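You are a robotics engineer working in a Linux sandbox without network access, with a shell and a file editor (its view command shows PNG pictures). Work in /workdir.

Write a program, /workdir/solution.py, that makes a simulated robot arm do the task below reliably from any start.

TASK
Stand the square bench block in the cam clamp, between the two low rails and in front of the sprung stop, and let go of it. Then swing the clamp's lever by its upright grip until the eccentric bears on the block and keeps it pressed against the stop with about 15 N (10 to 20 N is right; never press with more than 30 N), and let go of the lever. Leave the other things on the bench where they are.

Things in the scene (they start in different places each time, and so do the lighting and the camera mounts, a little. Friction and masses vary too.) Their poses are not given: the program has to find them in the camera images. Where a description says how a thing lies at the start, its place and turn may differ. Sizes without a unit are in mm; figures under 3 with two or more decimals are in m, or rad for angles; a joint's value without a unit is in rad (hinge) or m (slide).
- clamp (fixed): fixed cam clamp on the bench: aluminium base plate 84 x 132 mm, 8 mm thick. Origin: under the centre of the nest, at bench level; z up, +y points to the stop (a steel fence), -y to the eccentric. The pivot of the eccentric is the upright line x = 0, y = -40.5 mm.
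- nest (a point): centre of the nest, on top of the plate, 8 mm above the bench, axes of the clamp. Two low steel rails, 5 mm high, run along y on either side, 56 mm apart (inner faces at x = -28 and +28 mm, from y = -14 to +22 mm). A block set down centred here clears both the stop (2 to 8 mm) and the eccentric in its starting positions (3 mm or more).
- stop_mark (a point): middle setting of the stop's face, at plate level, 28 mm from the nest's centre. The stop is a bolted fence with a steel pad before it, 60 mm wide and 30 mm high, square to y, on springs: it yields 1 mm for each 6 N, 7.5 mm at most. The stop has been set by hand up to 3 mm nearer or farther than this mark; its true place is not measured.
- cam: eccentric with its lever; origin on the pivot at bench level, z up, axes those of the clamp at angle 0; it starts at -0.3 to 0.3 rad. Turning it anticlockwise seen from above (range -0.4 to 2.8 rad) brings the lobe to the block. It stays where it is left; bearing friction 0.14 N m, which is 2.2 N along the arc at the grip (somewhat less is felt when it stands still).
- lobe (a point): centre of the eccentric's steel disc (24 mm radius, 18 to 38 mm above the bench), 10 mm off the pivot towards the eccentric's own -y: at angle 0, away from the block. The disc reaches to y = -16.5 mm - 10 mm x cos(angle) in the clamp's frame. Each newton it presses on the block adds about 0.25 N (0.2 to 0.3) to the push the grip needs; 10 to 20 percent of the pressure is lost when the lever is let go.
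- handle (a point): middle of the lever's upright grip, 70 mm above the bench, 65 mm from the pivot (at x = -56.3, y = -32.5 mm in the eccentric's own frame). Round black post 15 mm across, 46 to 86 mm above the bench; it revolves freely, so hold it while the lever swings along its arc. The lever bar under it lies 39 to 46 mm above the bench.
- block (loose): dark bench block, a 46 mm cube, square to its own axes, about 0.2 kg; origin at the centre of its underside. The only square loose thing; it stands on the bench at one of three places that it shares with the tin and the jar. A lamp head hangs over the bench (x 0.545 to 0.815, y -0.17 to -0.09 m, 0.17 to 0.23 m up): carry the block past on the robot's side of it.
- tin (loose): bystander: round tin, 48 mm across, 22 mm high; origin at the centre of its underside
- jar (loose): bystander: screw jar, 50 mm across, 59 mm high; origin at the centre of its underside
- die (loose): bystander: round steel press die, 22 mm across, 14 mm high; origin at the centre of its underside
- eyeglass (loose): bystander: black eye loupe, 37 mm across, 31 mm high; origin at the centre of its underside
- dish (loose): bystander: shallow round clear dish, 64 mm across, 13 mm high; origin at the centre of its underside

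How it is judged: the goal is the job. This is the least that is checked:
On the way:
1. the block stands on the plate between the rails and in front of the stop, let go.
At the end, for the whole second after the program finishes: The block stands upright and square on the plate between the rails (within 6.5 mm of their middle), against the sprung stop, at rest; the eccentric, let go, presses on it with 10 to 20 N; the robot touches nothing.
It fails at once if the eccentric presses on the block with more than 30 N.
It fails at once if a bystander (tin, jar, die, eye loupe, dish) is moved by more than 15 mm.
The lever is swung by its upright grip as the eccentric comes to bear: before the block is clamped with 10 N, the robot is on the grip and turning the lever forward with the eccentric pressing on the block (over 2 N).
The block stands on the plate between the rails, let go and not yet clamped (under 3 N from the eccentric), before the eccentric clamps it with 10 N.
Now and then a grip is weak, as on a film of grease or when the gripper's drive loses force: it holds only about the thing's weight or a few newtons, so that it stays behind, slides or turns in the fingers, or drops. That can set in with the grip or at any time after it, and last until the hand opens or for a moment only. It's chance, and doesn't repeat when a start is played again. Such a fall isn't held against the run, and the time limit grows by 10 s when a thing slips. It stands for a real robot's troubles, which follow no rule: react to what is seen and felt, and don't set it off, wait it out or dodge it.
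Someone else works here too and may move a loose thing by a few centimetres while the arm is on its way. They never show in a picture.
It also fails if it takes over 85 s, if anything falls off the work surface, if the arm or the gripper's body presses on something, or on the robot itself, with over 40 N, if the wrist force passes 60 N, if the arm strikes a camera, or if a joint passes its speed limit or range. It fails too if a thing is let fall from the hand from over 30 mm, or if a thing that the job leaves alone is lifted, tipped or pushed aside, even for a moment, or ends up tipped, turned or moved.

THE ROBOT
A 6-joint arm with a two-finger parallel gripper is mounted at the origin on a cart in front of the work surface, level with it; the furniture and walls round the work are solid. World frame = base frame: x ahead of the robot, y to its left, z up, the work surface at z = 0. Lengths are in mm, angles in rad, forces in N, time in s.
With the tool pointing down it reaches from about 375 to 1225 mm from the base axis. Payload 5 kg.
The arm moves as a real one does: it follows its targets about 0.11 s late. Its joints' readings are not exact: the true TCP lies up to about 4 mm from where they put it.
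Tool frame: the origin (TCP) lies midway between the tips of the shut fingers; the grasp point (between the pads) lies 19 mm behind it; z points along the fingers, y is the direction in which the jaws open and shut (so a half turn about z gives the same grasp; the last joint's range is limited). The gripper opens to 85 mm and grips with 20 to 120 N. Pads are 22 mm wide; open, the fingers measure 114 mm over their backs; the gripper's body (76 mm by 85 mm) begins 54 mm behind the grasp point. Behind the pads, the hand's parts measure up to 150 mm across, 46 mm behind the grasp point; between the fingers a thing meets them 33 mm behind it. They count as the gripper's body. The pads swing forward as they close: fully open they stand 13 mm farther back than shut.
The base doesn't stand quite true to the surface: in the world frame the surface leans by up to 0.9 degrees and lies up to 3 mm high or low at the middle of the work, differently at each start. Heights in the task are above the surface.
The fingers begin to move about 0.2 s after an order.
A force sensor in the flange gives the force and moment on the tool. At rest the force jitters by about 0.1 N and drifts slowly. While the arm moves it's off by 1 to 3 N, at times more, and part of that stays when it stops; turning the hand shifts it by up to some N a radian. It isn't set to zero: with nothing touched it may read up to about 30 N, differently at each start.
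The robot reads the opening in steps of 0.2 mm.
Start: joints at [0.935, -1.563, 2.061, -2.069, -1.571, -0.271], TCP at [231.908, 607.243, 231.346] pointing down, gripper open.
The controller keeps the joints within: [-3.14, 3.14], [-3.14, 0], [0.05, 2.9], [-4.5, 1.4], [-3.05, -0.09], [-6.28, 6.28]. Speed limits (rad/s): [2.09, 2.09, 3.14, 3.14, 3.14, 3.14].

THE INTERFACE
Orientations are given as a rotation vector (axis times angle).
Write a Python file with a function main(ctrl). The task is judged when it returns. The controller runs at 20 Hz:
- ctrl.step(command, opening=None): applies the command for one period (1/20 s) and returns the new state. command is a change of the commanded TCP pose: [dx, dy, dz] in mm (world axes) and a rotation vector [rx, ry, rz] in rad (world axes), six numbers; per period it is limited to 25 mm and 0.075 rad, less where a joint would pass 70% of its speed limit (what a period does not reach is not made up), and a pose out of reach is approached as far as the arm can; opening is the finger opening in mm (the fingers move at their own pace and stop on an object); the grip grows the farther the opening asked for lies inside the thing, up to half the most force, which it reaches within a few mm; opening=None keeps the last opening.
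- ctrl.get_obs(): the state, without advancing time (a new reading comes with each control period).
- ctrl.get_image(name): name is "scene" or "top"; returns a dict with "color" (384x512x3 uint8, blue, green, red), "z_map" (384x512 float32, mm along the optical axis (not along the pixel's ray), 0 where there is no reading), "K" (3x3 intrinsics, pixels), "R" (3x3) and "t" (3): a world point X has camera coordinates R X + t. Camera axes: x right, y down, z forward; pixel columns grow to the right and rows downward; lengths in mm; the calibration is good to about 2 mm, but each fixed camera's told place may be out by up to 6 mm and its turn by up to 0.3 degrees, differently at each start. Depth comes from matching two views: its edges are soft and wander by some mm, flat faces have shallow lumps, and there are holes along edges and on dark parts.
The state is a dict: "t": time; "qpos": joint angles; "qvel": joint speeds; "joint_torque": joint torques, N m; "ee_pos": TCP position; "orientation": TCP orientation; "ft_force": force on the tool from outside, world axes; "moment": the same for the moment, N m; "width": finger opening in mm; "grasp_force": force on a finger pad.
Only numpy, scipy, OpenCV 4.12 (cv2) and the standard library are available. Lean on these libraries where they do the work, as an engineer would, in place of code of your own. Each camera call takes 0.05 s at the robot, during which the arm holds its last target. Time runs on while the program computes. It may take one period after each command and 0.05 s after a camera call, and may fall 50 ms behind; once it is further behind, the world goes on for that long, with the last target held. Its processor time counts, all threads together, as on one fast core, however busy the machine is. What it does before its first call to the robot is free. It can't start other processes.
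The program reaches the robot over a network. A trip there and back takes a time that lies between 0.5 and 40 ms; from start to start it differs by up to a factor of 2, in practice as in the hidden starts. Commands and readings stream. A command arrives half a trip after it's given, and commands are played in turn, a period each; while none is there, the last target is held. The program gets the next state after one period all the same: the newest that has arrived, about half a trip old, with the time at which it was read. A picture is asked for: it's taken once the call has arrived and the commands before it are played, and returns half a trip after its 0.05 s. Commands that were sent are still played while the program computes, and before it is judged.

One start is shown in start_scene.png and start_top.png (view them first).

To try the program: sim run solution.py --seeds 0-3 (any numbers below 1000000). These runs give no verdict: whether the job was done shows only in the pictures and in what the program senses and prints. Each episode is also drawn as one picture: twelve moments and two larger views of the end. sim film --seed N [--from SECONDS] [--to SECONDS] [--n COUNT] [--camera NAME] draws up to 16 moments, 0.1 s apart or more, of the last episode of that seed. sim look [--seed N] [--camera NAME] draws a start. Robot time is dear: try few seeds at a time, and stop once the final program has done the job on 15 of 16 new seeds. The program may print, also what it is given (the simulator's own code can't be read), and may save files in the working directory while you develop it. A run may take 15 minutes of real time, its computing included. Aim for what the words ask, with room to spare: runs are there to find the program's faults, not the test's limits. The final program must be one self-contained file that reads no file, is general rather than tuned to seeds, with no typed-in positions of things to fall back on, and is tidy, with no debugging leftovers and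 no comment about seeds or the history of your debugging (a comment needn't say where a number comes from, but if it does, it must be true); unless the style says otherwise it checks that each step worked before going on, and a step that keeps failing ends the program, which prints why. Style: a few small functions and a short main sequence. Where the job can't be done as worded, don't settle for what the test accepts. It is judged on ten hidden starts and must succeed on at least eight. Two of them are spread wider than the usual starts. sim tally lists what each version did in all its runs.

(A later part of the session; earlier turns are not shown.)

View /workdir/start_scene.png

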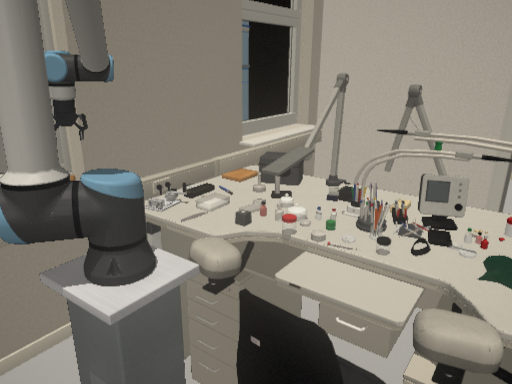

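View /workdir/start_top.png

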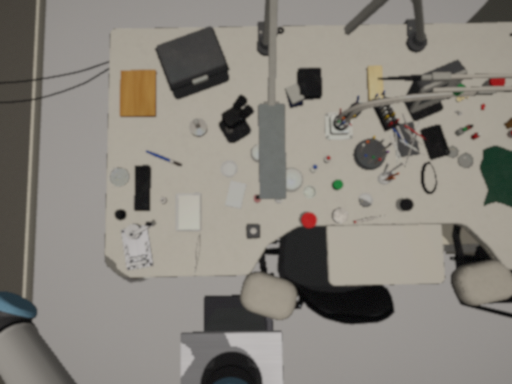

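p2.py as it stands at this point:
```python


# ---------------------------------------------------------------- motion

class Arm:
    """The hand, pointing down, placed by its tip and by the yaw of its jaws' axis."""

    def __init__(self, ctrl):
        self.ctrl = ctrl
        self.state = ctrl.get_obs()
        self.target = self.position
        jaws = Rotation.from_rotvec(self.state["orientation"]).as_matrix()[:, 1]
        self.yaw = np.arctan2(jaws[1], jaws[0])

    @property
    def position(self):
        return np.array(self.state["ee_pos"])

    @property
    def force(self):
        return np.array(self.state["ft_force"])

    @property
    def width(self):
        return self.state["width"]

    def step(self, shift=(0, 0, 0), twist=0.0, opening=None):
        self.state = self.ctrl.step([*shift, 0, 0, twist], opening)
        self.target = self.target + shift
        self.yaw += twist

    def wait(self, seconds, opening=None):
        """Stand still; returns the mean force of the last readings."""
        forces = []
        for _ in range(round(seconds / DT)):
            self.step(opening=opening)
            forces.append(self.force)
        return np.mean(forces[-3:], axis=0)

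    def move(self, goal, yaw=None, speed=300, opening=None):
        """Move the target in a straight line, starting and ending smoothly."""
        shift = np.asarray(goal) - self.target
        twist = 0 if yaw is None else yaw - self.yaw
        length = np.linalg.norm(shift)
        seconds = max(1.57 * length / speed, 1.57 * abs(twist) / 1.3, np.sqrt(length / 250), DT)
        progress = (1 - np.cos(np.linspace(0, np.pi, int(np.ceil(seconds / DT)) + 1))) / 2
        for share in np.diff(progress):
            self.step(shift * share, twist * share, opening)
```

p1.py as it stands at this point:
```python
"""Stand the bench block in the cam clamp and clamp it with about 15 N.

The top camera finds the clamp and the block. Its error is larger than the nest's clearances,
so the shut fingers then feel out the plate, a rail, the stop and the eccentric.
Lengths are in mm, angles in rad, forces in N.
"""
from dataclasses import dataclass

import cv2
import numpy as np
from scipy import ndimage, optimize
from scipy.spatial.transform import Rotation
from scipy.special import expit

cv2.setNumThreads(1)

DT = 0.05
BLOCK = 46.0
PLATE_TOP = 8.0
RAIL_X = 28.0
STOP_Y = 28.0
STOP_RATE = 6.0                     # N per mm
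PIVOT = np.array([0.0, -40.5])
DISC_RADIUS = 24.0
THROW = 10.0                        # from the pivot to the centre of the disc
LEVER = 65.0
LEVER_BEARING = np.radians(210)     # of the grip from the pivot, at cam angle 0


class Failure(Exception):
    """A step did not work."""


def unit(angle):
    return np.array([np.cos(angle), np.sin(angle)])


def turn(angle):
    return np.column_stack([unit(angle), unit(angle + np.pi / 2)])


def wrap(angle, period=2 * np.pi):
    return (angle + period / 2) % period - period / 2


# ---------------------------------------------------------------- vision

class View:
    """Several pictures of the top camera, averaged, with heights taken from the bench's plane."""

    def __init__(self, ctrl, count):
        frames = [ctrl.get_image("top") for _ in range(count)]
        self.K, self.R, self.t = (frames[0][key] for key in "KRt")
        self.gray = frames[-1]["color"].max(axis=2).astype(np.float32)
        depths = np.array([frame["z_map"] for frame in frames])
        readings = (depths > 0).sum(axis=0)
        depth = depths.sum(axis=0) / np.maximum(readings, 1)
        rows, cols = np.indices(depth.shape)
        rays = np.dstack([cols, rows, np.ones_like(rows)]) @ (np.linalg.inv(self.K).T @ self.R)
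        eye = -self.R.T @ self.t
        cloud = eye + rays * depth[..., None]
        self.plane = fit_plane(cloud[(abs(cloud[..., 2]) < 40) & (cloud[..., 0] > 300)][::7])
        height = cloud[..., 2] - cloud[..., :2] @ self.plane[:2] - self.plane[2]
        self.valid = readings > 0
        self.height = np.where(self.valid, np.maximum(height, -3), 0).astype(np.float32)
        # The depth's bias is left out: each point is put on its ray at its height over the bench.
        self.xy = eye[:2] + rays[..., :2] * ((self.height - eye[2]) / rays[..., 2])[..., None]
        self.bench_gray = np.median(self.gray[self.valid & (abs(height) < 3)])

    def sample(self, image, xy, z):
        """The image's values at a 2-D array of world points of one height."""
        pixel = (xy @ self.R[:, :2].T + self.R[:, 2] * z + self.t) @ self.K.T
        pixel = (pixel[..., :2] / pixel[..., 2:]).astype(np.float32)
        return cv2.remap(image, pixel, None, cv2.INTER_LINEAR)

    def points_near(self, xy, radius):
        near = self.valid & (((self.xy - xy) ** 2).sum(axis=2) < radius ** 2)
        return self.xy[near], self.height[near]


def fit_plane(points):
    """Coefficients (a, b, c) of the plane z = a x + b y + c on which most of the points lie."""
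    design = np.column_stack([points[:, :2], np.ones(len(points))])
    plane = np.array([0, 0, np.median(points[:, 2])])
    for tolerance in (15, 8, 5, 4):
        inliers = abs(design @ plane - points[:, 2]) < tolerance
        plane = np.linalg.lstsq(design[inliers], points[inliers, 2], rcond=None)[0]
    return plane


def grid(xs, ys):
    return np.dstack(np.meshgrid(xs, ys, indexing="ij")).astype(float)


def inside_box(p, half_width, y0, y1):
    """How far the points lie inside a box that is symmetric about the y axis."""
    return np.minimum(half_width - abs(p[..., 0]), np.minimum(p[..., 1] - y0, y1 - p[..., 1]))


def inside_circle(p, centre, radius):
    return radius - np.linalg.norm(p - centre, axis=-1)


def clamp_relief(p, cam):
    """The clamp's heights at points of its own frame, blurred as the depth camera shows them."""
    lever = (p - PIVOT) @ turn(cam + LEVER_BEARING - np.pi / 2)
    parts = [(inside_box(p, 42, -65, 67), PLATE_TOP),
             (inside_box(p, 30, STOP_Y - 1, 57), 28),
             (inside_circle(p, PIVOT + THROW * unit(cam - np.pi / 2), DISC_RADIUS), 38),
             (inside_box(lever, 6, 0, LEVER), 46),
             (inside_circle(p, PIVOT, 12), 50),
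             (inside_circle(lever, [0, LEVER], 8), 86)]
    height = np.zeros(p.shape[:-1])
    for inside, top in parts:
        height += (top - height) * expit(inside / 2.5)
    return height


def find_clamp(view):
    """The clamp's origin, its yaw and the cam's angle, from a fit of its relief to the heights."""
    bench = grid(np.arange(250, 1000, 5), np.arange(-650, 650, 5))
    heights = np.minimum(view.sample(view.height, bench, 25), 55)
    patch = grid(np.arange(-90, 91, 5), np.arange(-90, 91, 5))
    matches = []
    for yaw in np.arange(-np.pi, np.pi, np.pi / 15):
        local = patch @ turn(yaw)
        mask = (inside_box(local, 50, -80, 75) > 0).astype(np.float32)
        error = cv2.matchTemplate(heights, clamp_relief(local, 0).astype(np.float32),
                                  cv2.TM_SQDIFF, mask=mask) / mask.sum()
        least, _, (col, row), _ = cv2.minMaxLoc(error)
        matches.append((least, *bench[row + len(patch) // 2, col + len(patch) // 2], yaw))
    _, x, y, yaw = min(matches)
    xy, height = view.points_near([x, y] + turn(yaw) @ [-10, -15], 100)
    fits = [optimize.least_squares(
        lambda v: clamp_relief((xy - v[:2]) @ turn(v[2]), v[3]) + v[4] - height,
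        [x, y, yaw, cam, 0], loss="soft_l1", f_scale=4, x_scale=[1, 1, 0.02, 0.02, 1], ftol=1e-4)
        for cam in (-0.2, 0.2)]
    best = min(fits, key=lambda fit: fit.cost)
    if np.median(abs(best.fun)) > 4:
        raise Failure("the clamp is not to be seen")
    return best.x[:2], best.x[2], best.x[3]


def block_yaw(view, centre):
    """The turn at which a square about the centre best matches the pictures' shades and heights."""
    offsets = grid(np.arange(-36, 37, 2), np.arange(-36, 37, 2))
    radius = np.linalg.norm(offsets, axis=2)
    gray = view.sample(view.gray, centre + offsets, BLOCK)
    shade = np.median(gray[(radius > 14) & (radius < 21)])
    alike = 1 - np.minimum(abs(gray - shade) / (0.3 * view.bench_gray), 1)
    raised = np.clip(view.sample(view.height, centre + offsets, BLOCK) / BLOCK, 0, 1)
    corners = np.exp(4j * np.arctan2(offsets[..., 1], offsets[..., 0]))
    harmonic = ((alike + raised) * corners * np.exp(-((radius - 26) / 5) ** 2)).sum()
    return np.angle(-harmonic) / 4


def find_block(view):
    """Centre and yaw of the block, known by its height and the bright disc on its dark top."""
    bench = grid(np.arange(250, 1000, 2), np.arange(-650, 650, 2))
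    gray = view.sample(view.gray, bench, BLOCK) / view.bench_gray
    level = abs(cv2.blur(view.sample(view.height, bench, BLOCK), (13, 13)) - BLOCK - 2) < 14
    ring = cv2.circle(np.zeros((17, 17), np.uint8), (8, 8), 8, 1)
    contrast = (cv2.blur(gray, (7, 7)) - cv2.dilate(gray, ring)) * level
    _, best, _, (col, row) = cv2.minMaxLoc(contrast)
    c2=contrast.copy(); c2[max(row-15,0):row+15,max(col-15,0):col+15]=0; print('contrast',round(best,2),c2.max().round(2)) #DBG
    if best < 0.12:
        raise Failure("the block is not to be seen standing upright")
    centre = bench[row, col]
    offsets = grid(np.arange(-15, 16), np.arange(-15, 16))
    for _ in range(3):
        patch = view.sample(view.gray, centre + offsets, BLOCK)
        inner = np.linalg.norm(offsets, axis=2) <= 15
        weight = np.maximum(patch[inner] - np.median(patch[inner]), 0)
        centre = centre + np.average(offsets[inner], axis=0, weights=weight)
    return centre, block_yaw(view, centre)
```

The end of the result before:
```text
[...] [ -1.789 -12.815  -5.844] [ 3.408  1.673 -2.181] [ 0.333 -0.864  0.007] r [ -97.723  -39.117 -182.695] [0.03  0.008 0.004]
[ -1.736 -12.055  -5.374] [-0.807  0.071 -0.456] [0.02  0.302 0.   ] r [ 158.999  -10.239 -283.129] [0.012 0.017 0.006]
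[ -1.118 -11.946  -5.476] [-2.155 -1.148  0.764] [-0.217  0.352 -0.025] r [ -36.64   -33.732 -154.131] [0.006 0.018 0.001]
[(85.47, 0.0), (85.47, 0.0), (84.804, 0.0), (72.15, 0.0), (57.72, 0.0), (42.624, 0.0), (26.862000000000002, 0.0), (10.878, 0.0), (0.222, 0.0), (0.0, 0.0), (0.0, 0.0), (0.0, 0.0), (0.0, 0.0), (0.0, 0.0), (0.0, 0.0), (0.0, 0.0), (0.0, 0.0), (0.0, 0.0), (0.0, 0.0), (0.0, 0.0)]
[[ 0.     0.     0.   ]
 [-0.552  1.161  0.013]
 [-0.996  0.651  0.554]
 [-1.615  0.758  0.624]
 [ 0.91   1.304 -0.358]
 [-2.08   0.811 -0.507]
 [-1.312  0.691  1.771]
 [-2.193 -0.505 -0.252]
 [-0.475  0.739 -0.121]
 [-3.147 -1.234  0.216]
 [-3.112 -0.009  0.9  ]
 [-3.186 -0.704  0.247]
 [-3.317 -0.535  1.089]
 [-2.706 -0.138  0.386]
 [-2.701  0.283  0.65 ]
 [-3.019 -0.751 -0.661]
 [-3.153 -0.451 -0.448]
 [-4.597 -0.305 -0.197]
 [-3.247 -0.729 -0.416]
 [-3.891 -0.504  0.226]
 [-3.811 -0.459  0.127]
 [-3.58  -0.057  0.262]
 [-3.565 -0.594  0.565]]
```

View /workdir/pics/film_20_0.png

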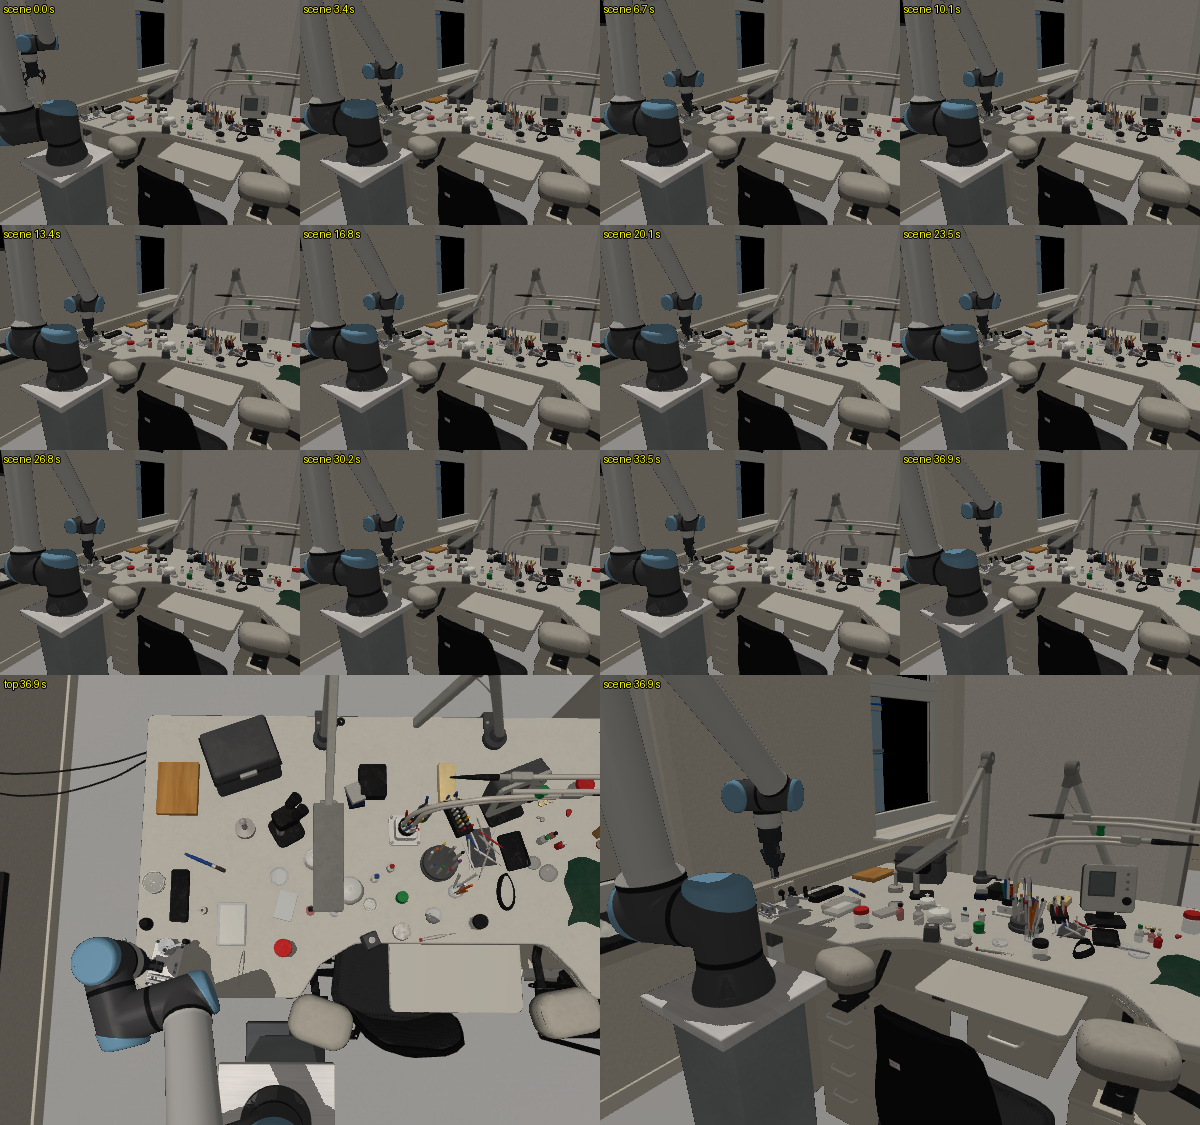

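```bash
cd /workdir; cat > p2.py <<'E'


def block_has_moved(before, after, centre):
    """Whether the scene camera's depths changed where it saw the block in the earlier picture."""
    rows, cols = np.indices(before["z_map"].shape)
    rays = np.dstack([cols, rows, np.ones_like(rows)]) @ np.linalg.inv(before["K"]).T
    cloud = (rays * before["z_map"][..., None] - before["t"]) @ before["R"]
    near = np.linalg.norm(cloud[..., :2] - centre[:2], axis=2) < 42
    on_block = near & (abs(cloud[..., 2] - centre[2] - 26) < 16) & (after["z_map"] > 0)
    change = abs(after["z_map"] - before["z_map"])[on_block]
    mark('scene',change.size,np.percentile(change,[25,50,75,90]) if change.size else 0,np.mean(change>15)) #DBG
    return change.size > 20 and np.mean(change > 15) > 0.3


# ---------------------------------------------------------------- motion

class Arm:
    """The hand, pointing down, placed by its tip and by the yaw of its jaws' axis."""

    def __init__(self, ctrl):
        self.ctrl = ctrl
        self.state = ctrl.get_obs()
        self.target = self.position
        jaws = Rotation.from_rotvec(self.state["orientation"]).as_matrix()[:, 1]
        self.yaw = np.arctan2(jaws[1], jaws[0])

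    @property
    def position(self):
        return np.array(self.state["ee_pos"])

    @property
    def force(self):
        return np.array(self.state["ft_force"])

    def holds(self, size):
        return abs(self.state["width"] - size) < 3

    def nearest_yaw(self, yaw):
        """The yaw, give or take half turns, that needs the least turn of the hand."""
        return self.yaw + wrap(yaw - self.yaw, np.pi)

    def step(self, shift=(0, 0, 0), twist=0.0, opening=None):
        self.state = self.ctrl.step([*shift, 0, 0, twist], opening)
        self.target = self.target + shift
        self.yaw += twist

    def wait(self, seconds, opening=None):
        """Stand still; returns the mean force of the last readings."""
        forces = []
        for _ in range(round(seconds / DT)):
            self.step(opening=opening)
            forces.append(self.force)
        return np.mean(forces[-3:], axis=0)

    def move(self, goal, yaw=None, speed=400, opening=None):
        """Move the target in a straight line, starting and ending smoothly."""
        shift = np.asarray(goal) - self.target
        twist = 0 if yaw is None else yaw - self.yaw
        length = np.linalg.norm(shift)
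        seconds = max(1.57 * length / speed, 1.57 * abs(twist) / 1.3, np.sqrt(length / 300), DT)
        for share in np.diff(ease(seconds)):
            self.step(shift * share, twist * share, opening)

    def move_to_height(self, z, **options):
        self.move([*self.target[:2], z], **options)

    def feel(self, direction, reach, speed, limit=3.0):
        """Advance until something pushes back; returns the force at rest there, or None."""
        zero = self.wait(0.3)
        for _ in range(int(np.ceil(reach / (speed * DT)))):
            self.step(direction * speed * DT)
            if (zero - self.force) @ direction > limit:
                self.step(direction * ((self.position - self.target) @ direction))
                return (zero - self.wait(0.4)) @ direction
        return None

    def touch(self, what, direction, reach, speed, rate=FINGER_RATE):
        """Where the tip is when the fingers just meet a thing that yields at the given rate."""
        force = self.feel(direction, reach, speed)
        if force is None:
            raise Failure(f"the fingers did not meet {what}")
        point = self.position - direction * force / rate
        mark(what,point,force) #DBG
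        self.step(-direction * 1.5)
        return point


def ease(seconds):
    """Progress from 0 to 1, one value a period, starting and ending at rest."""
    return (1 - np.cos(np.linspace(0, np.pi, int(np.ceil(seconds / DT)) + 1))) / 2


# ---------------------------------------------------------------- the clamp

@dataclass
class Clamp:
    origin: np.ndarray              # in the frame of the arm's own readings
    yaw: float
    cam: float
    stop_y: float = STOP_Y

    def axis(self, angle):
        """Level world direction at an angle from the clamp's x axis."""
        return np.append(unit(self.yaw + angle), 0)

    def point(self, x, y, z):
        return self.origin + np.append(turn(self.yaw) @ [x, y], z)

    def local(self, point):
        return (point[:2] - self.origin[:2]) @ turn(self.yaw)

    def grip_point(self, cam):
        """Where the tip is when the hand holds the lever's grip."""
        return self.point(*(PIVOT + LEVER * unit(LEVER_BEARING + cam)), LEVER_TIP_Z)

    def cam_angle(self, grip):
        x, y = self.local(grip) - PIVOT
        return wrap(np.arctan2(y, x) - LEVER_BEARING - 1) + 1

    def cam_for(self, pressure):
        """The cam angle at which the eccentric presses the block on the stop with this force."""
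        disc_y = self.stop_y + pressure / STOP_RATE - BLOCK
        return np.arccos(np.clip((PIVOT[1] + DISC_RADIUS - disc_y) / THROW, -1, 1))


def disc_reach(cam):
    return PIVOT[1] + DISC_RADIUS - THROW * np.cos(cam)


def survey(arm, seen):
    """Feel out the plate, a rail, the stop and the eccentric; returns the clamp as felt."""
    clamp = replace(seen)
    arm.move(clamp.point(0, 0, 110), arm.nearest_yaw(clamp.yaw), opening=0)
    arm.move(clamp.point(0, 0, 55))
    if arm.feel(DOWN, 36, 25) is not None:
        raise Failure("the fingers hit something on the way into the nest")
    plate = arm.touch("the plate", DOWN, 25, 4, rate=np.inf)
    clamp.origin = plate - [0, 0, PLATE_TOP]

    arm.move(clamp.point(0, 2, PLATE_TOP + 2.3))
    rail = arm.touch("the rail", clamp.axis(np.pi), 45, 12)
    clamp.origin = clamp.origin + clamp.axis(0) * (clamp.local(rail)[0] + RAIL_X - TIP_HALF_THICKNESS)

    ahead = clamp.axis(np.pi / 2)
    sprung = 1 / (1 / STOP_RATE + 1 / FINGER_RATE)
    arm.move(clamp.point(-18, 0, 26))
    left = arm.touch("the stop", ahead, 40, 15, sprung)
    arm.move(left - 6 * ahead)
    arm.move(left - 6 * ahead + 36 * clamp.axis(0))
    right = arm.touch("the stop", ahead, 14, 12, sprung)
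    arm.move(clamp.point(THROW * np.sin(clamp.cam), clamp.local(left + right - clamp.origin)[1] / 2 - 24, 26))
    disc = arm.touch("the eccentric", -ahead, 22, 10)

    clamp.yaw = np.arctan2(*(right - left)[1::-1])
    askew = wrap(clamp.yaw - seen.yaw)
    clamp.yaw = seen.yaw + askew
    clamp.cam = seen.cam - askew
    clamp.origin = clamp.origin + (
        clamp.axis(0) * (clamp.local(rail)[0] + RAIL_X - TIP_HALF_THICKNESS - PAD_HALF_WIDTH * abs(askew))
        + clamp.axis(np.pi / 2) * (clamp.local(disc)[1] - PAD_HALF_WIDTH - disc_reach(clamp.cam)))
    clamp.stop_y = clamp.local(left)[1] + PAD_HALF_WIDTH + TIP_HALF_THICKNESS * abs(askew)
    mark('survey',clamp.origin-seen.origin,'askew',askew,'cam',clamp.cam,'stop',clamp.stop_y) #DBG
    if abs(askew) > 0.2 or abs(clamp.stop_y - STOP_Y) > 4.5:
        raise Failure("the clamp does not feel as it is drawn")
    arm.move(clamp.point(0, 0, 40))
    return clamp


# ---------------------------------------------------------------- the block

def look(arm, clamp, seen):
    """Stand clear of the bench and take a view, its points shifted into the arm's frame."""
    arm.move_to_height(max(arm.target[2], 75))
    arm.move([*arm.target[:2]], ) if False else None
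    return None
E
python3 - <<'E'
s=open('/workdir/p2.py').read()
s=s[:s.index('def look(')]+'''def look_for_block(arm, clamp, seen):
    """Stand clear of the top camera and look: the view, and the block's underside and yaw.

    The camera's error, known from the clamp as seen and as felt, is taken out of both.
    """
    arm.move_to_height(max(arm.target[2], clamp.origin[2] + 72))
    if arm.target[0] > LANE_X:
        arm.move([LANE_X, *arm.target[1:]])
    arm.move_to_height(clamp.origin[2] + 110)
    arm.move(clamp.origin + [0, 140, 130], arm.nearest_yaw(clamp.yaw), opening=OPEN_FOR_BLOCK)
    arm.wait(0.15)
    view = View(arm.ctrl, 4)
    centre, yaw = find_block(view)
    error = clamp.origin - seen.origin
    view.xy = view.xy + error[:2]
    return view, np.append(centre, view.bench_z(centre)) + error, yaw


def choose_jaw_yaw(view, block, yaw, preferred):
    """Of the two ways to grip the block, the one with room for the fingers and little turn."""
    xy, height = view.points_near(block[:2], 100)

    def cost(jaws):
        local = (xy - block[:2]) @ turn(jaws - np.pi / 2)
        across, along = abs(local).T
        underside = np.interp(along, [58, 85], [GRIP_Z + 2, 75])
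        in_the_way = (across < 22) & (along > 34) & (along < 85) & (height > underside)
        return np.sum(in_the_way & (height < LAMP_Z)) + 8 * abs(jaws - preferred)

    return min(preferred + wrap(np.array([yaw, yaw + np.pi / 2]) - preferred, np.pi), key=cost)


def travel(arm, view, block, goal, hanging, yaw=None):
    """Go level to a place, with what hangs below the tip safely above all that is on the way."""
    start = arm.target[:2]
    way = goal[:2] - start
    along = np.clip((view.xy - start) @ way / max(way @ way, 1), 0, 1)
    below = np.linalg.norm(view.xy - start - along[..., None] * way, axis=2) < 60
    below &= (np.linalg.norm(view.xy - block[:2], axis=2) > 42) & (view.height < LAMP_Z)
    height = block[2] + view.height[below].max() + 20 + hanging
    if height > arm.target[2] + 3:
        arm.move_to_height(height)
    arm.move([*goal[:2], arm.target[2]], yaw, speed=300)


def pick_block(arm, clamp, view, block, yaw):
    """Grip the block and lift it; False if it has been moved, is missed or stays behind."""
    before = arm.ctrl.get_image("scene")
    jaws = choose_jaw_yaw(view, block, yaw, arm.yaw)
    hover = block + [0, 0, 58]
    arm.move([min(block[0], LANE_X), block[1], block[2] + 95], jaws)
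    arm.move_to_height(hover[2])
    arm.move(hover)
    arm.wait(0.15)
    if block_has_moved(before, arm.ctrl.get_image("scene"), block):
        print("the block has been moved")
        return False
    if arm.feel(DOWN, 58 - GRIP_Z, 30, limit=6) is not None:
        print("the fingers hit something beside the block")
        return False
    arm.wait(0.7, opening=BLOCK - 15)
    mark('grip',arm.state['width'],arm.state['grasp_force']) #DBG
    if arm.holds(BLOCK):
        arm.move(hover, speed=120)
        arm.wait(0.2)
    if not arm.holds(BLOCK):
        print("the block is not in the hand")
        arm.wait(0.6, opening=OPEN_FOR_BLOCK)
        return False
    return True


def carry_block(arm, clamp, view, block):
    """Bring the block over the nest, past the lamp and the lever; False if it drops."""
    jaws = arm.nearest_yaw(clamp.yaw)
    if block[0] > LANE_X:
        travel(arm, view, block, np.array([LANE_X, block[1]]), GRIP_Z)
    travel(arm, view, block, clamp.point(-120, 15, 0), GRIP_Z, jaws)
    if arm.holds(BLOCK):
        arm.move_to_height(max(arm.target[2], clamp.origin[2] + 68 + GRIP_Z))
        arm.move([*clamp.point(0, 0, 0)[:2], arm.target[2]], speed=250)
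    if not arm.holds(BLOCK):
        print("the block has dropped")
    return arm.holds(BLOCK)


def seat_block(arm, clamp):
    """Lower the block onto the plate and let go, shifting it if it lands on the stop or disc."""
    middle = (clamp.stop_y + disc_reach(clamp.cam)) / 2
    seated_z = clamp.origin[2] + PLATE_TOP + GRIP_Z
    arm.move(clamp.point(0, middle, 52 + GRIP_Z))
    for shift in (0, 4, -4, 8, -8, 12, -12):
        arm.move([*clamp.point(0, middle + shift, 0)[:2], arm.target[2]])
        force=arm.feel(DOWN, arm.target[2] - seated_z + 7, 6, limit=4)
        mark('seat',shift,force,arm.position[2]-seated_z,arm.state['width']) #DBG
        if arm.position[2] < seated_z + 22 or not arm.holds(BLOCK):
            if PROBE: p=arm.target; arm.move(p+[0,0,2]); q=arm.touch('blk',clamp.axis(np.pi/2),15,10,5); mark('inhand',clamp.stop_y-23-clamp.local(q)[1]); arm.move(p+[0,0,2]); arm.move(p+[0,0,.5]) #DBG
            arm.wait(0.6, opening=OPEN_FOR_BLOCK - 8)
            return
        arm.move_to_height(arm.target[2] + 3)
    raise Failure("the block does not go in between the stop and the eccentric")


def in_nest(clamp, block, yaw):
    x, y = clamp.local(block)
    mark('seen in nest',x,y,wrap(yaw - clamp.yaw, np.pi / 2)) #DBG
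    return abs(x) < 8 and abs(y) < 10 and abs(wrap(yaw - clamp.yaw, np.pi / 2)) < 0.3


def load_block(arm, clamp, seen):
    """Fetch the block until the camera shows it standing in the nest."""
    for attempts_left in range(4, -1, -1):
        view, block, yaw = look_for_block(arm, clamp, seen)
        mark('block',block,yaw) #DBG
        if in_nest(clamp, block, yaw):
            return
        if attempts_left and pick_block(arm, clamp, view, block, yaw):
            if carry_block(arm, clamp, view, block):
                seat_block(arm, clamp)
    raise Failure("the block could not be brought into the nest")


# ---------------------------------------------------------------- the lever

def along_arc(cam):
    """Direction in which the grip moves, as an angle in the clamp's frame."""
    return LEVER_BEARING + cam + np.pi / 2


def tighten(arm, clamp):
    near = clamp.cam_for(0) - 0.35
    last = clamp.cam_for(17.5)
    grip = clamp.grip_point(clamp.cam)
    arm.move(grip + [0, 0, 55], arm.nearest_yaw(clamp.yaw + along_arc(clamp.cam)), opening=45)
    arm.move(grip, speed=100)
    arm.wait(0.8, opening=5)
    mark('lever',arm.state['width']) #DBG
    twist = clamp.cam_for(8) - clamp.cam
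    progress = ease(1.57 * twist / 0.9)
    for done, share in zip(progress[1:], np.diff(progress)):
        arm.step(clamp.grip_point(clamp.cam + (near - clamp.cam) * done) - arm.target, twist * share)
    mark('near',arm.state['width']) #DBG
    arm.wait(0.7, opening=24)
    mark('zero') #DBG
    arm.wait(0.6, opening=5)
    mark('press',clamp) #DBG
    for cam in np.arange(near, last, 0.15 * DT):
        arm.step(clamp.grip_point(cam) - arm.target)
    mark('end') #DBG
    arm.wait(1.0)
    mark('open') #DBG
    arm.wait(1.5, opening=35)
    mark('retouch') #DBG
    d=clamp.axis(along_arc(clamp.cam_for(8))); w=arm.state['width']; p=arm.target; a=clamp.cam_angle(arm.position)
    arm.move(p+d*4); arm.feel(d,12,4,1.0); q=arm.position-d*(w/2-7.5); mark('cam after',a,clamp.cam_angle(q),w); arm.move(p)
    arm.move_to_height(arm.target[2] + 70)


def main(ctrl):
    arm = Arm(ctrl)
    try:
        view = View(ctrl, 6)
        origin, yaw, cam = find_clamp(view)
        seen = Clamp(np.append(origin, view.bench_z(origin)), yaw, cam)
        clamp = survey(arm, seen)
        load_block(arm, clamp, seen)
        tighten(arm, clamp)
    except Failure as failure:
        print("stopped:", failure)
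PROBE=True #DBG
'''
open('/workdir/p2.py','w').write(s)
s=open('/workdir/p1.py').read()
s=s.replace('import dataclass','import dataclass, replace').replace('import ndimage, optimize','import optimize')
s=s.replace('''at cam angle 0
''','''at cam angle 0
LAMP_Z = 150.0                      # what is seen higher than this hangs over the bench
LANE_X = 455.0                      # the hand passes the lamp no farther out than this

PAD_HALF_WIDTH = 11.0
TIP_HALF_THICKNESS = 6.65           # of the shut fingers
FINGER_RATE = 18.0                  # N per mm that the fingers yield sideways
GRIP_Z = 12.0                       # the tip's height over the block's underside
LEVER_TIP_Z = 54.0                  # the tip's height over the bench, on the lever's grip
OPEN_FOR_BLOCK = 74.0
DOWN = np.array([0.0, 0.0, -1.0])
''')
s=s.replace('''    def sample(''','''    def bench_z(self, xy):
        return self.plane @ [*xy, 1]

    def sample(''')
s=s.replace("print('contrast'","mark('contrast'")
open('/workdir/p1.py','w').write(s)
E
sed -i 's/^KEEP=False/KEEP=True/' dev.py
cat p1.py p2.py dev.py > t.py; sim run t.py --seeds 0-2
```

```text
seed 0: ran (65.44 s, 0.17 s of it while the program computed)
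  peaks (forces smoothed over 0.04 s; joint_speed as a share of its limit): {'wrist_N': 24.74, 'joint_speed': 0.45}
  printed:
    9.0 the plate [420.76 322.2   15.5 ] 2.7
    12.5 the rail [413.12 294.03  17.81] 3.1
    15.1 the stop [396.02 300.81  33.56] 2.88
    17.1 the stop [403.83 335.95  33.61] 3.03
    19.4 the eccentric [434.05 312.    33.38] 0.77
    19.5 survey [-2.01 -7.8  -3.21] askew -0.02 cam 0.06 stop 30.37
    21.8 contrast 0.34 0.08
    21.8 block [ 487.15 -266.13    2.42] 0.47
    21.8 seen in nest -551.83 -192.77 0.69
    25.7 scene 138 [1.44 2.87 4.85 6.78] 0.01
    28.3 grip 45.07 61.87
    41.9 seat 0 1.67 -0.52 45.07
    43.8 blk [408.96 316.56  28.99] 1.92
    43.8 inhand -2.63
    46.8 contrast 0.4 0.08
    46.8 block [419.19 312.12   7.46] -0.18
    46.8 seen in nest -2.12 -0.94 0.04
    49.7 lever 13.32
    52.7 near 13.32
    53.4 zero
    54.0 press Clamp(origin=array([418.72735179, 314.38924201,   7.49619981]), yaw=np.float64(1.3520489620759606), cam=np.float64(0.06273769260647531), stop_y=np.float64(30.374192156873413))
    58.4 end
    59.4 open
    60.9 retouch
    63.3 cam after 1.95 1.94 35.08
    data/log_4061_13751.pkl
seed 1: ran (59.53 s, 0.11 s of it while the program computed)
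  peaks (forces smoothed over 0.04 s; joint_speed as a share of its limit): {'wrist_N': 37.49, 'joint_speed': 0.45}
  printed:
    7.8 the plate [411.52 257.05  11.13] 6.46
    11.6 the rail [418.1  224.45  13.42] 3.46
    13.9 the stop [404.22 224.24  29.23] 3.33
    15.9 the stop [395.15 259.1   29.3 ] 2.34
    18.1 the eccentric [430.41 250.42  29.02] 0.95
    18.1 survey [  4.12 -11.24   1.28] askew -0.01 cam 0.06 stop 27.49
    20.4 contrast 0.37 0.08
    20.4 block [426.31 -32.72   2.38] -0.2
    20.4 seen in nest -272.24 59.81 -0.45
    22.8 scene 171 [ 1.97  4.41  7.67 10.9 ] 0.02
    25.4 grip 45.07 61.32
    37.0 seat 0 2.79 -0.9 45.07
    38.5 blk [410.6  244.49  24.25] 2.99
    38.6 inhand -0.7
    41.5 contrast 0.35 0.07
    41.5 block [413.59 244.64   3.09] -0.01
    41.5 seen in nest -0.62 2.25 -0.26
    44.4 lever 13.32
    47.0 near 13.32
    47.7 zero
    48.3 press Clamp(origin=array([415.61151444, 245.80440791,   3.12908658]), yaw=np.float64(1.8254789092562038), cam=np.float64(0.061761343119720584), stop_y=np.float64(27.486634756724904))
    52.6 end
    53.6 open
    55.1 retouch
    57.4 cam after 1.66 1.64 35.08
    data/log_4225_13697.pkl
seed 2: ran (73.27 s, 0.1 s of it while the program computed)
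  peaks (forces smoothed over 0.04 s; joint_speed as a share of its limit): {'wrist_N': 30.02, 'joint_speed': 0.44}; upsets: ['block was moved 19 mm at 24.3 s']
  printed:
    10.0 the plate [434.17 287.71  12.19] 4.2
    13.3 the rail [427.64 261.64  14.5 ] 3.27
    15.9 the stop [409.79 268.07  30.28] 3.5
    17.9 the stop [416.28 303.45  30.34] 3.59
    20.2 the eccentric [445.95 278.69  30.07] 1.21
    20.3 survey [-3.15 -5.1  -7.56] askew -0.01 cam -0.13 stop 29.31
    22.5 contrast 0.3 0.04
    22.5 block [ 487.74 -179.57   -1.21] -0.21
    22.5 seen in nest -444.36 -139.16 -0.03
    26.0 scene 137 [ 9.26 17.82 25.48 41.21] 0.59
    the block has been moved
    29.9 contrast 0.31 0.04
    29.9 block [ 503.99 -188.91   -1.39] -0.14
    29.9 seen in nest -450.62 -156.83 0.04
    33.5 scene 139 [1.31 3.35 5.27 8.21] 0.02
    36.0 grip 45.07 61.69
    49.8 seat 0 2.46 -1.12 45.07
    51.3 blk [425.22 283.65  25.09] 2.54
    51.4 inhand 0.44
    54.3 contrast 0.2 0.04
    54.3 block [428.84 283.87   4.22] -0.19
    54.3 seen in nest 0.87 2.35 -0.01
    57.4 lever 13.32
    60.6 near 13.32
    61.3 zero
    61.9 press Clamp(origin=array([430.9950016 , 282.59745655,   4.19229114]), yaw=np.float64(1.3894613558099147), cam=np.float64(-0.1289212065530714), stop_y=np.float64(29.309763078240078))
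    66.3 end
    67.3 open
    68.8 retouch
    71.2 cam after 1.85 1.84 35.08
    data/log_3881_13954.pkl
seed 0 drawn, picture: /workdir/pics/film_23_0.png
seed 1 drawn, picture: /workdir/pics/film_23_1.png
seed 2 drawn, picture: /workdir/pics/film_23_2.png
3 run
```

```bash
cd /workdir; cat > l2.py <<'E'
import pickle,numpy as np,sys,cv2,types
exec(open('p1.py').read()+open('p2.py').read())
class U(pickle.Unpickler):
    def find_class(s,m,n): return Clamp if n=='Clamp' else super().find_class(m,n)
def load(f): return U(open(f,'rb')).load()
def plot(series,xr,yr,title):
    im=np.full((420,640,3),255,'u1'); T=lambda x,y:np.c_[(np.asarray(x)-xr[0])/(xr[1]-xr[0])*640,420-(np.asarray(y)-yr[0])/(yr[1]-yr[0])*420].astype('i4')
    for y in range(yr[0],yr[1]): cv2.polylines(im,[T(xr,[y,y])],False,(0,0,0) if y==0 else (225,225,225))
    for x,y,c in series: cv2.polylines(im,[T(x,y)],False,c,1,cv2.LINE_AA)
    cv2.putText(im,title,(5,15),0,.5,(0,0,0)); return im
if __name__=='__main__':
  out=[];o2=[];o3=[]
  for f in sys.argv[1:]:
    rows,marks,ims=load(f); m={k[1]:k for k in marks}; c=m['press'][2]
    F=np.array([r['ft_force'] for r in rows]);P=np.array([r['ee_pos'] for r in rows])
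    z=F[m['zero'][0]-3:m['zero'][0]].mean(0)
    i,j=m['zero'][0]-14,m['retouch'][0]
    a=np.array([c.cam_angle(p) for p in P[i:j]]); dF=z-F[i:j]
    ft=np.array([d@c.axis(along_arc(x)) for d,x in zip(dF,a)]); fr=np.array([d@c.axis(along_arc(x)-np.pi/2) for d,x in zip(dF,a)])
    N=np.maximum(0,6*(disc_reach(a)+46-c.stop_y)); a0=c.cam_for(0)
    out.append(plot([(a-a0,ft,(0,0,255)),(a-a0,fr,(255,0,0)),(a-a0,2.2+.25*N,(0,150,0))],(-.4,.4),(-5,11),f))
    t=np.arange(len(a))*.05
    o2.append(plot([(t,ft,(0,0,255)),(t,fr,(255,0,0)),(t,dF[:,2],(200,0,200)),(t,2.2+.25*N,(0,150,0))],(0,9),(-5,11),f))
    tops=[x[2] for x in ims if x[0]=='top']; o3.append(cv2.resize(tops[-1]['color'][185:290,70:230],(640,420),interpolation=cv2.INTER_CUBIC))
  cv2.imwrite('a.png',np.vstack([np.hstack(out),np.hstack(o2),np.hstack(o3)]))
E
python3 l2.py data/log_4061_13751.pkl data/log_4225_13697.pkl data/log_3881_13954.pkl
```

View /workdir/a.png

View /workdir/pics/film_23_2.png

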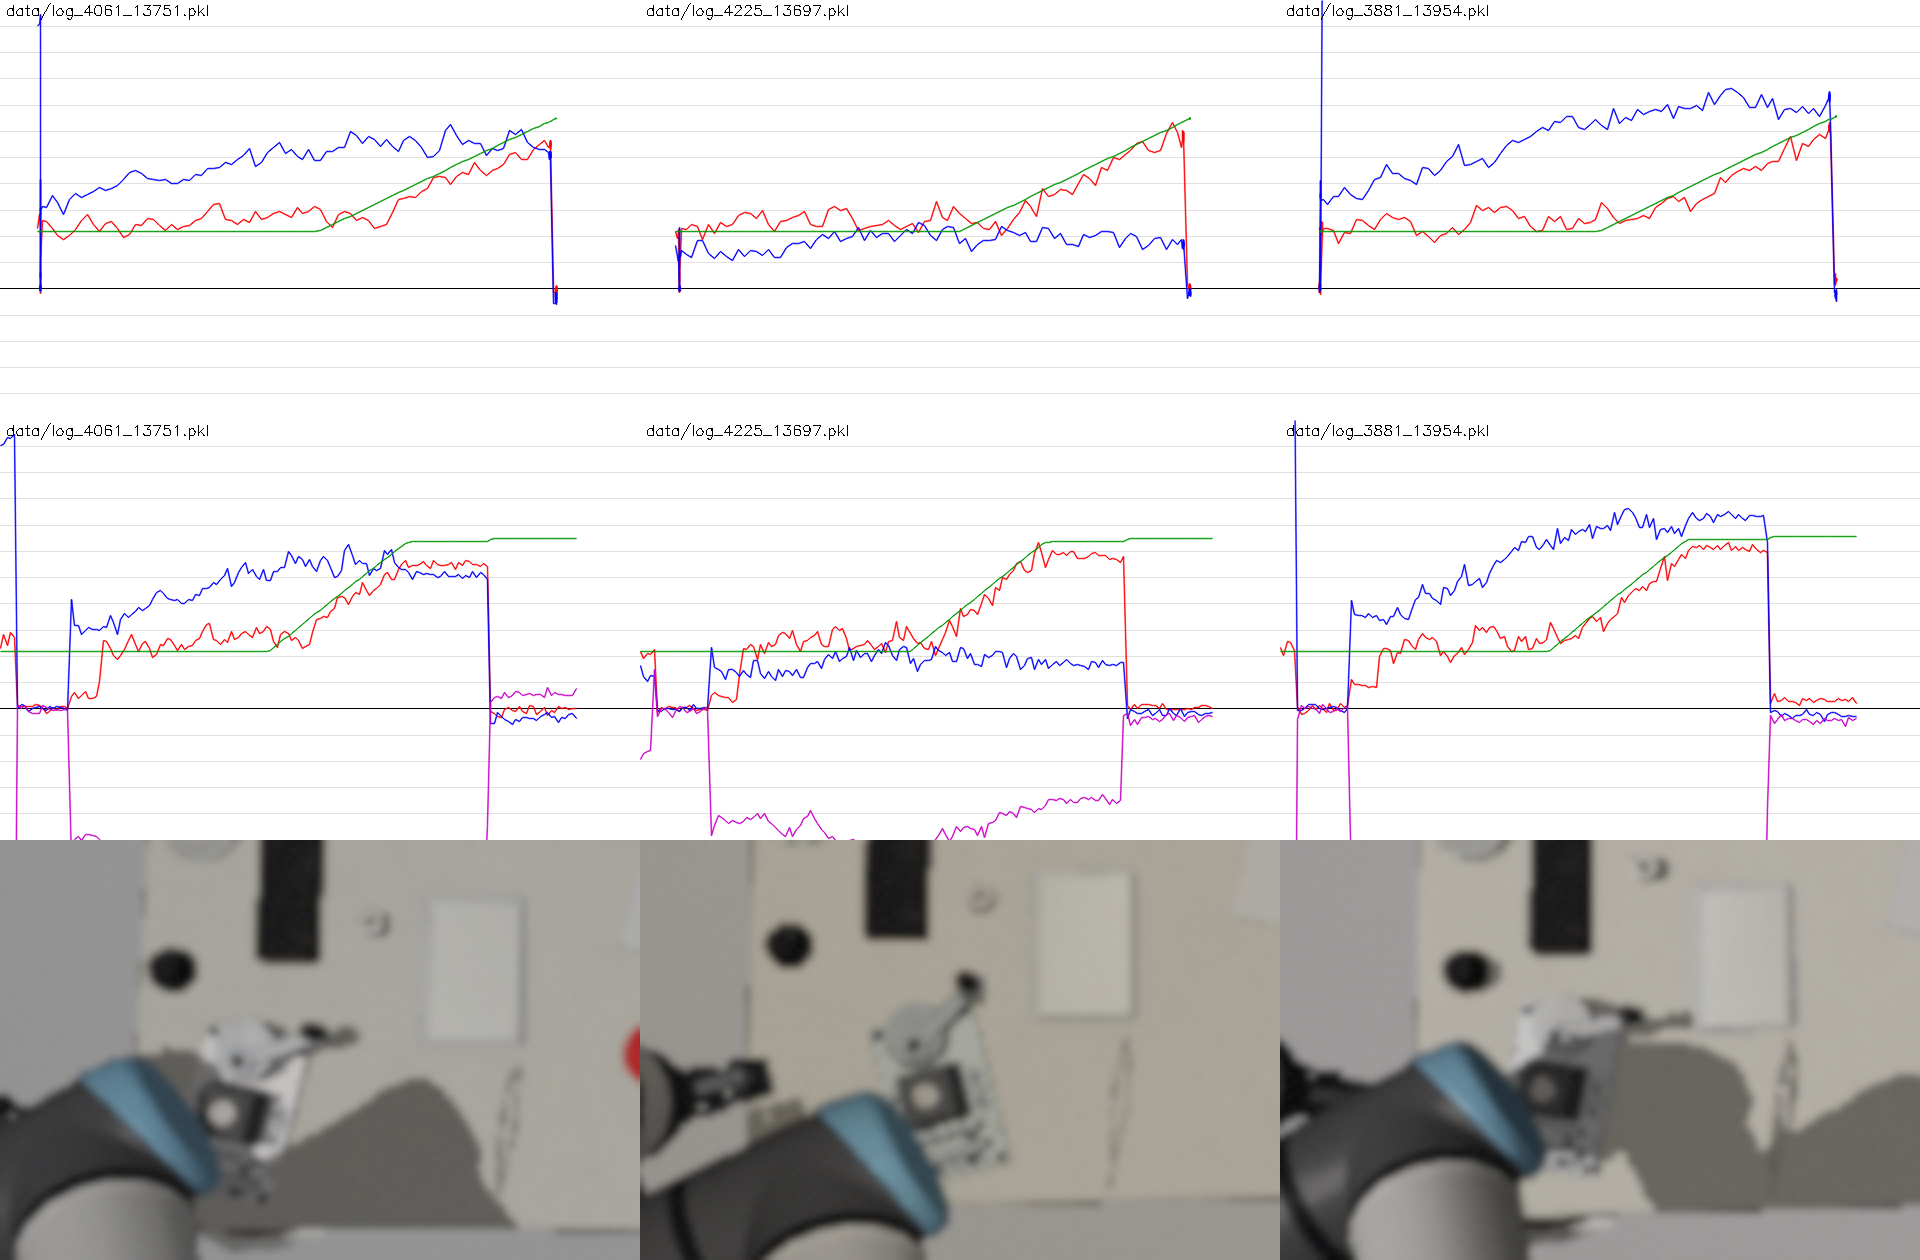

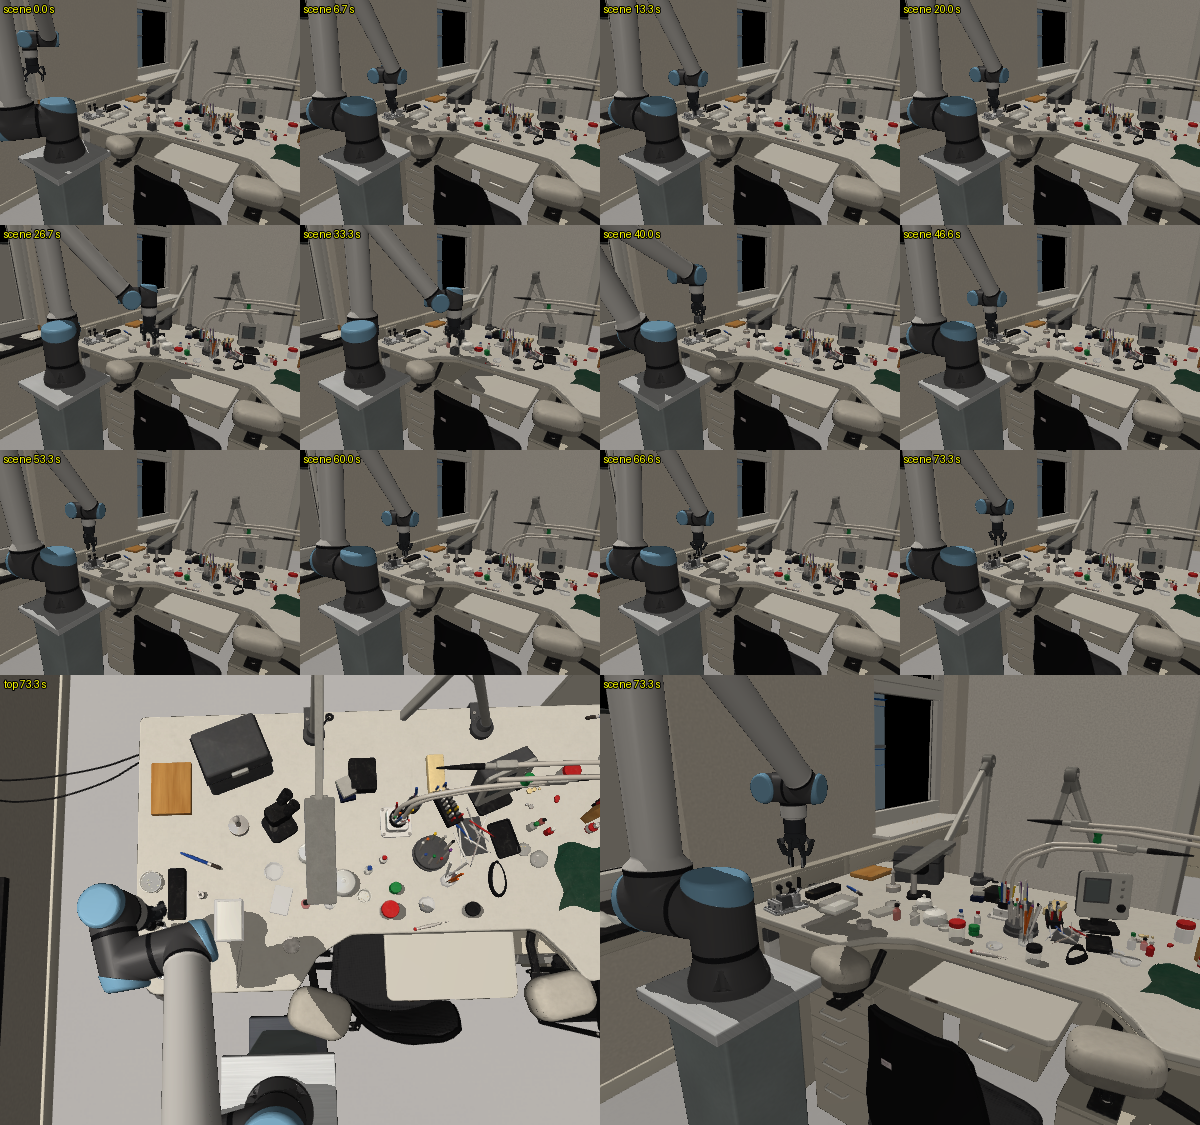

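```bash
cd /workdir; cat > l3.py <<'E'
from l2 import *
np.set_printoptions(linewidth=200,suppress=True,precision=2)
for f in sys.argv[1:]:
    rows,marks,ims=load(f); m={k[1]:k for k in marks}
    F=np.array([r['ft_force'] for r in rows]);P=np.array([r['ee_pos'] for r in rows])
    for k in ('the plate','the rail','the stop','the eccentric','seat'):
        i=m[k][0]; print(k,np.linalg.norm(F[i-14:i]-F[i-16],axis=1))
    i=m['grip'][0]; print('grip',(F[i-16:i+30:2]-F[i-16]).T, P[i:m['seat'][0],2].max())
    print([r['width'] for r in rows[i-16:i]])
    print(m['cam after'], rows[-1]['qpos'], np.array([r['qpos'] for r in rows]).max(0),np.array([r['qpos'] for r in rows]).min(0))
E
python3 l3.py data/log_4061_13751.pkl data/log_4225_13697.pkl data/log_3881_13954.pkl
```

```text
the plate [ 0.44  0.31  0.44  0.37  6.55 22.67 27.67  9.77  3.03  2.31  2.1   2.27  2.49  2.37]
the rail [ 0.32  0.67  0.99  0.58  4.8  13.89 19.52 11.07  6.32  4.6   3.86  3.72  3.57  3.53]
the stop [0.61 0.25 0.84 1.05 3.24 6.08 7.73 6.18 4.54 3.17 3.04 2.87 2.79 2.88]
the eccentric [ 0.52  0.12  0.47  0.52  6.14 10.39 12.28  4.16  1.67  1.31  1.33  1.3   1.35  1.32]
seat [ 0.24  0.31  0.63  0.42  8.33 12.29 13.29  3.42  2.24  1.76  2.03  1.81  1.94  1.89]
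grip [[  0.    -0.43  -0.62  -0.48  -0.65 -10.15  -0.01   0.13  -0.01  -0.46  -0.64  -0.09  -0.11  -0.58  -0.38   0.03  -0.4    0.04   0.7    0.13  -2.02  -0.92  -0.21]
 [  0.    -0.36  -0.5   -0.79  -0.85   6.02  -0.83  -0.61  -0.88  -0.74  -1.21  -0.59  -0.04  -0.64  -0.68  -0.54  -0.91  -1.14  -0.87  -1.42   0.3    0.1   -0.38]
 [  0.    -0.45  -0.79  -0.7   -0.73  54.4    3.     3.11   3.17  -3.52  -4.13  -4.8   -3.6   -3.4   -2.74  -2.57  -3.45  -3.8   -2.75  -2.51  -3.57  -5.55  -5.68]] 98.60504408756441
[73.926, 73.926, 73.926, 73.926, 73.926, 73.926, 73.482, 67.04400000000001, 59.94, 52.392, 45.066, 45.066, 45.066, 45.066, 45.066, 45.066]
(1234, 'cam after', np.float64(1.9533738469858681), np.float64(1.9444202997093196), 35.076) [ 0.31 -1.49  2.23 -2.31 -1.57 -0.22] [ 0.94 -1.41  2.59 -2.07 -1.57  1.35] [-0.87 -1.87  2.06 -2.58 -1.57 -1.34]
the plate [ 0.66  0.86  0.67  1.38 19.74 36.02 41.89 18.43  8.87  7.44  7.16  7.46  7.5   7.51]
the rail [ 0.51  0.61  1.05  0.75  6.75 13.66 16.84 10.22  5.95  4.44  3.69  3.44  3.43  3.6 ]
the stop [ 0.76  0.41  0.59  1.63  4.81  8.63 10.44  8.68  6.19  4.6   3.88  3.64  3.52  3.52]
the eccentric [ 0.54  0.73  0.69  2.71  8.99 14.   14.65  3.48  1.29  0.76  0.96  0.85  0.82  0.65]
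seat [ 0.44  0.85  0.52  0.65 12.04 18.37 18.47  4.86  3.33  2.52  2.65  2.61  2.7   2.67]
grip [[  0.    -0.1   -0.59  -0.08  -0.23 -16.53   0.18   0.1    0.05  -0.44  -0.3   -0.39   0.41   0.13  -0.04  -0.96  -0.2   -0.18  -0.69  -0.56  -0.4   -1.1   -1.56]
 [  0.     0.08  -0.35  -0.3   -0.32   6.6    0.53   0.63   0.61  -0.36  -0.37  -0.89   0.08  -0.47  -0.38  -0.5    0.29   0.41   0.03  -0.99  -1.89  -2.54  -2.4 ]
 [  0.     0.13   0.17   0.26   0.58  59.94   5.51   5.63   5.79  -2.86  -3.22  -3.37  -2.57  -1.9   -1.61  -2.27  -2.69  -3.3   -3.45  -1.99  -1.51  -1.42  -1.99]] 83.03637651764532
[73.926, 73.926, 73.926, 73.926, 73.926, 73.926, 73.482, 67.04400000000001, 59.94, 52.392, 45.288000000000004, 45.066, 45.066, 45.066, 45.066, 45.066]
(1117, 'cam after', np.float64(1.6555590273662775), np.float64(1.64154170557884), 35.076) [ 0.25 -1.54  2.29 -2.33 -1.57 -0.46] [ 0.94 -1.44  2.64 -2.07 -1.57  0.81] [-0.5  -1.83  2.06 -2.61 -1.57 -0.53]
the plate [ 0.32  0.43  0.58  0.8  16.3  30.04 30.7  11.65  6.12  5.12  5.07  5.42  5.42  5.52]
the rail [ 0.62  0.82  0.86  0.81  5.18 14.48 17.07  9.58  5.35  4.07  3.61  3.37  3.36  3.38]
the stop [ 0.83  0.85  1.    2.65  6.34  9.6  10.68  8.68  6.37  5.27  5.07  4.98  4.83  4.54]
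the eccentric [ 0.89  1.36  0.79  1.04  7.75 12.52 12.22  4.28  2.38  2.06  1.79  1.82  2.04  2.1 ]
seat [ 0.61  0.42  0.72  0.63  8.87 14.3  12.66  3.29  2.65  2.54  2.32  2.28  2.29  2.47]
grip [[ 0.   -0.59 -0.03 -0.15  0.25  0.41  0.6   0.68  0.41 -0.03 -0.44  0.2  -0.66  0.34 -0.47  0.73  0.13  0.29  1.01  0.24  0.65 -0.53  0.48]
 [ 0.    0.25  0.33  0.04  0.16 -0.56  0.32  0.41  0.5   0.51  0.66  0.61  0.04  0.24  0.46  0.57 -0.11  0.35  0.32 -1.02 -0.6   2.05 -0.47]
 [ 0.   -0.14 -0.24 -0.37 -0.41  8.51  4.52  4.56  4.56 -3.18 -4.26 -4.42 -3.64 -3.31 -2.15 -2.93 -3.49 -4.08 -5.12 -5.47 -3.94 -2.96 -2.41]] 178.48091058182342
[73.926, 73.926, 73.926, 73.926, 73.926, 73.926, 72.59400000000001, 65.93400000000001, 58.608, 51.282000000000004, 45.066, 45.066, 45.066, 45.066, 45.066, 45.066]
(1386, 'cam after', np.float64(1.846727527656606), np.float64(1.8359285202900635), 35.076) [ 0.25 -1.5   2.24 -2.32 -1.57 -0.21] [ 0.94 -1.41  2.52 -2.07 -1.57  1.43] [-0.75 -1.97  2.06 -2.59 -1.57 -0.61]
```

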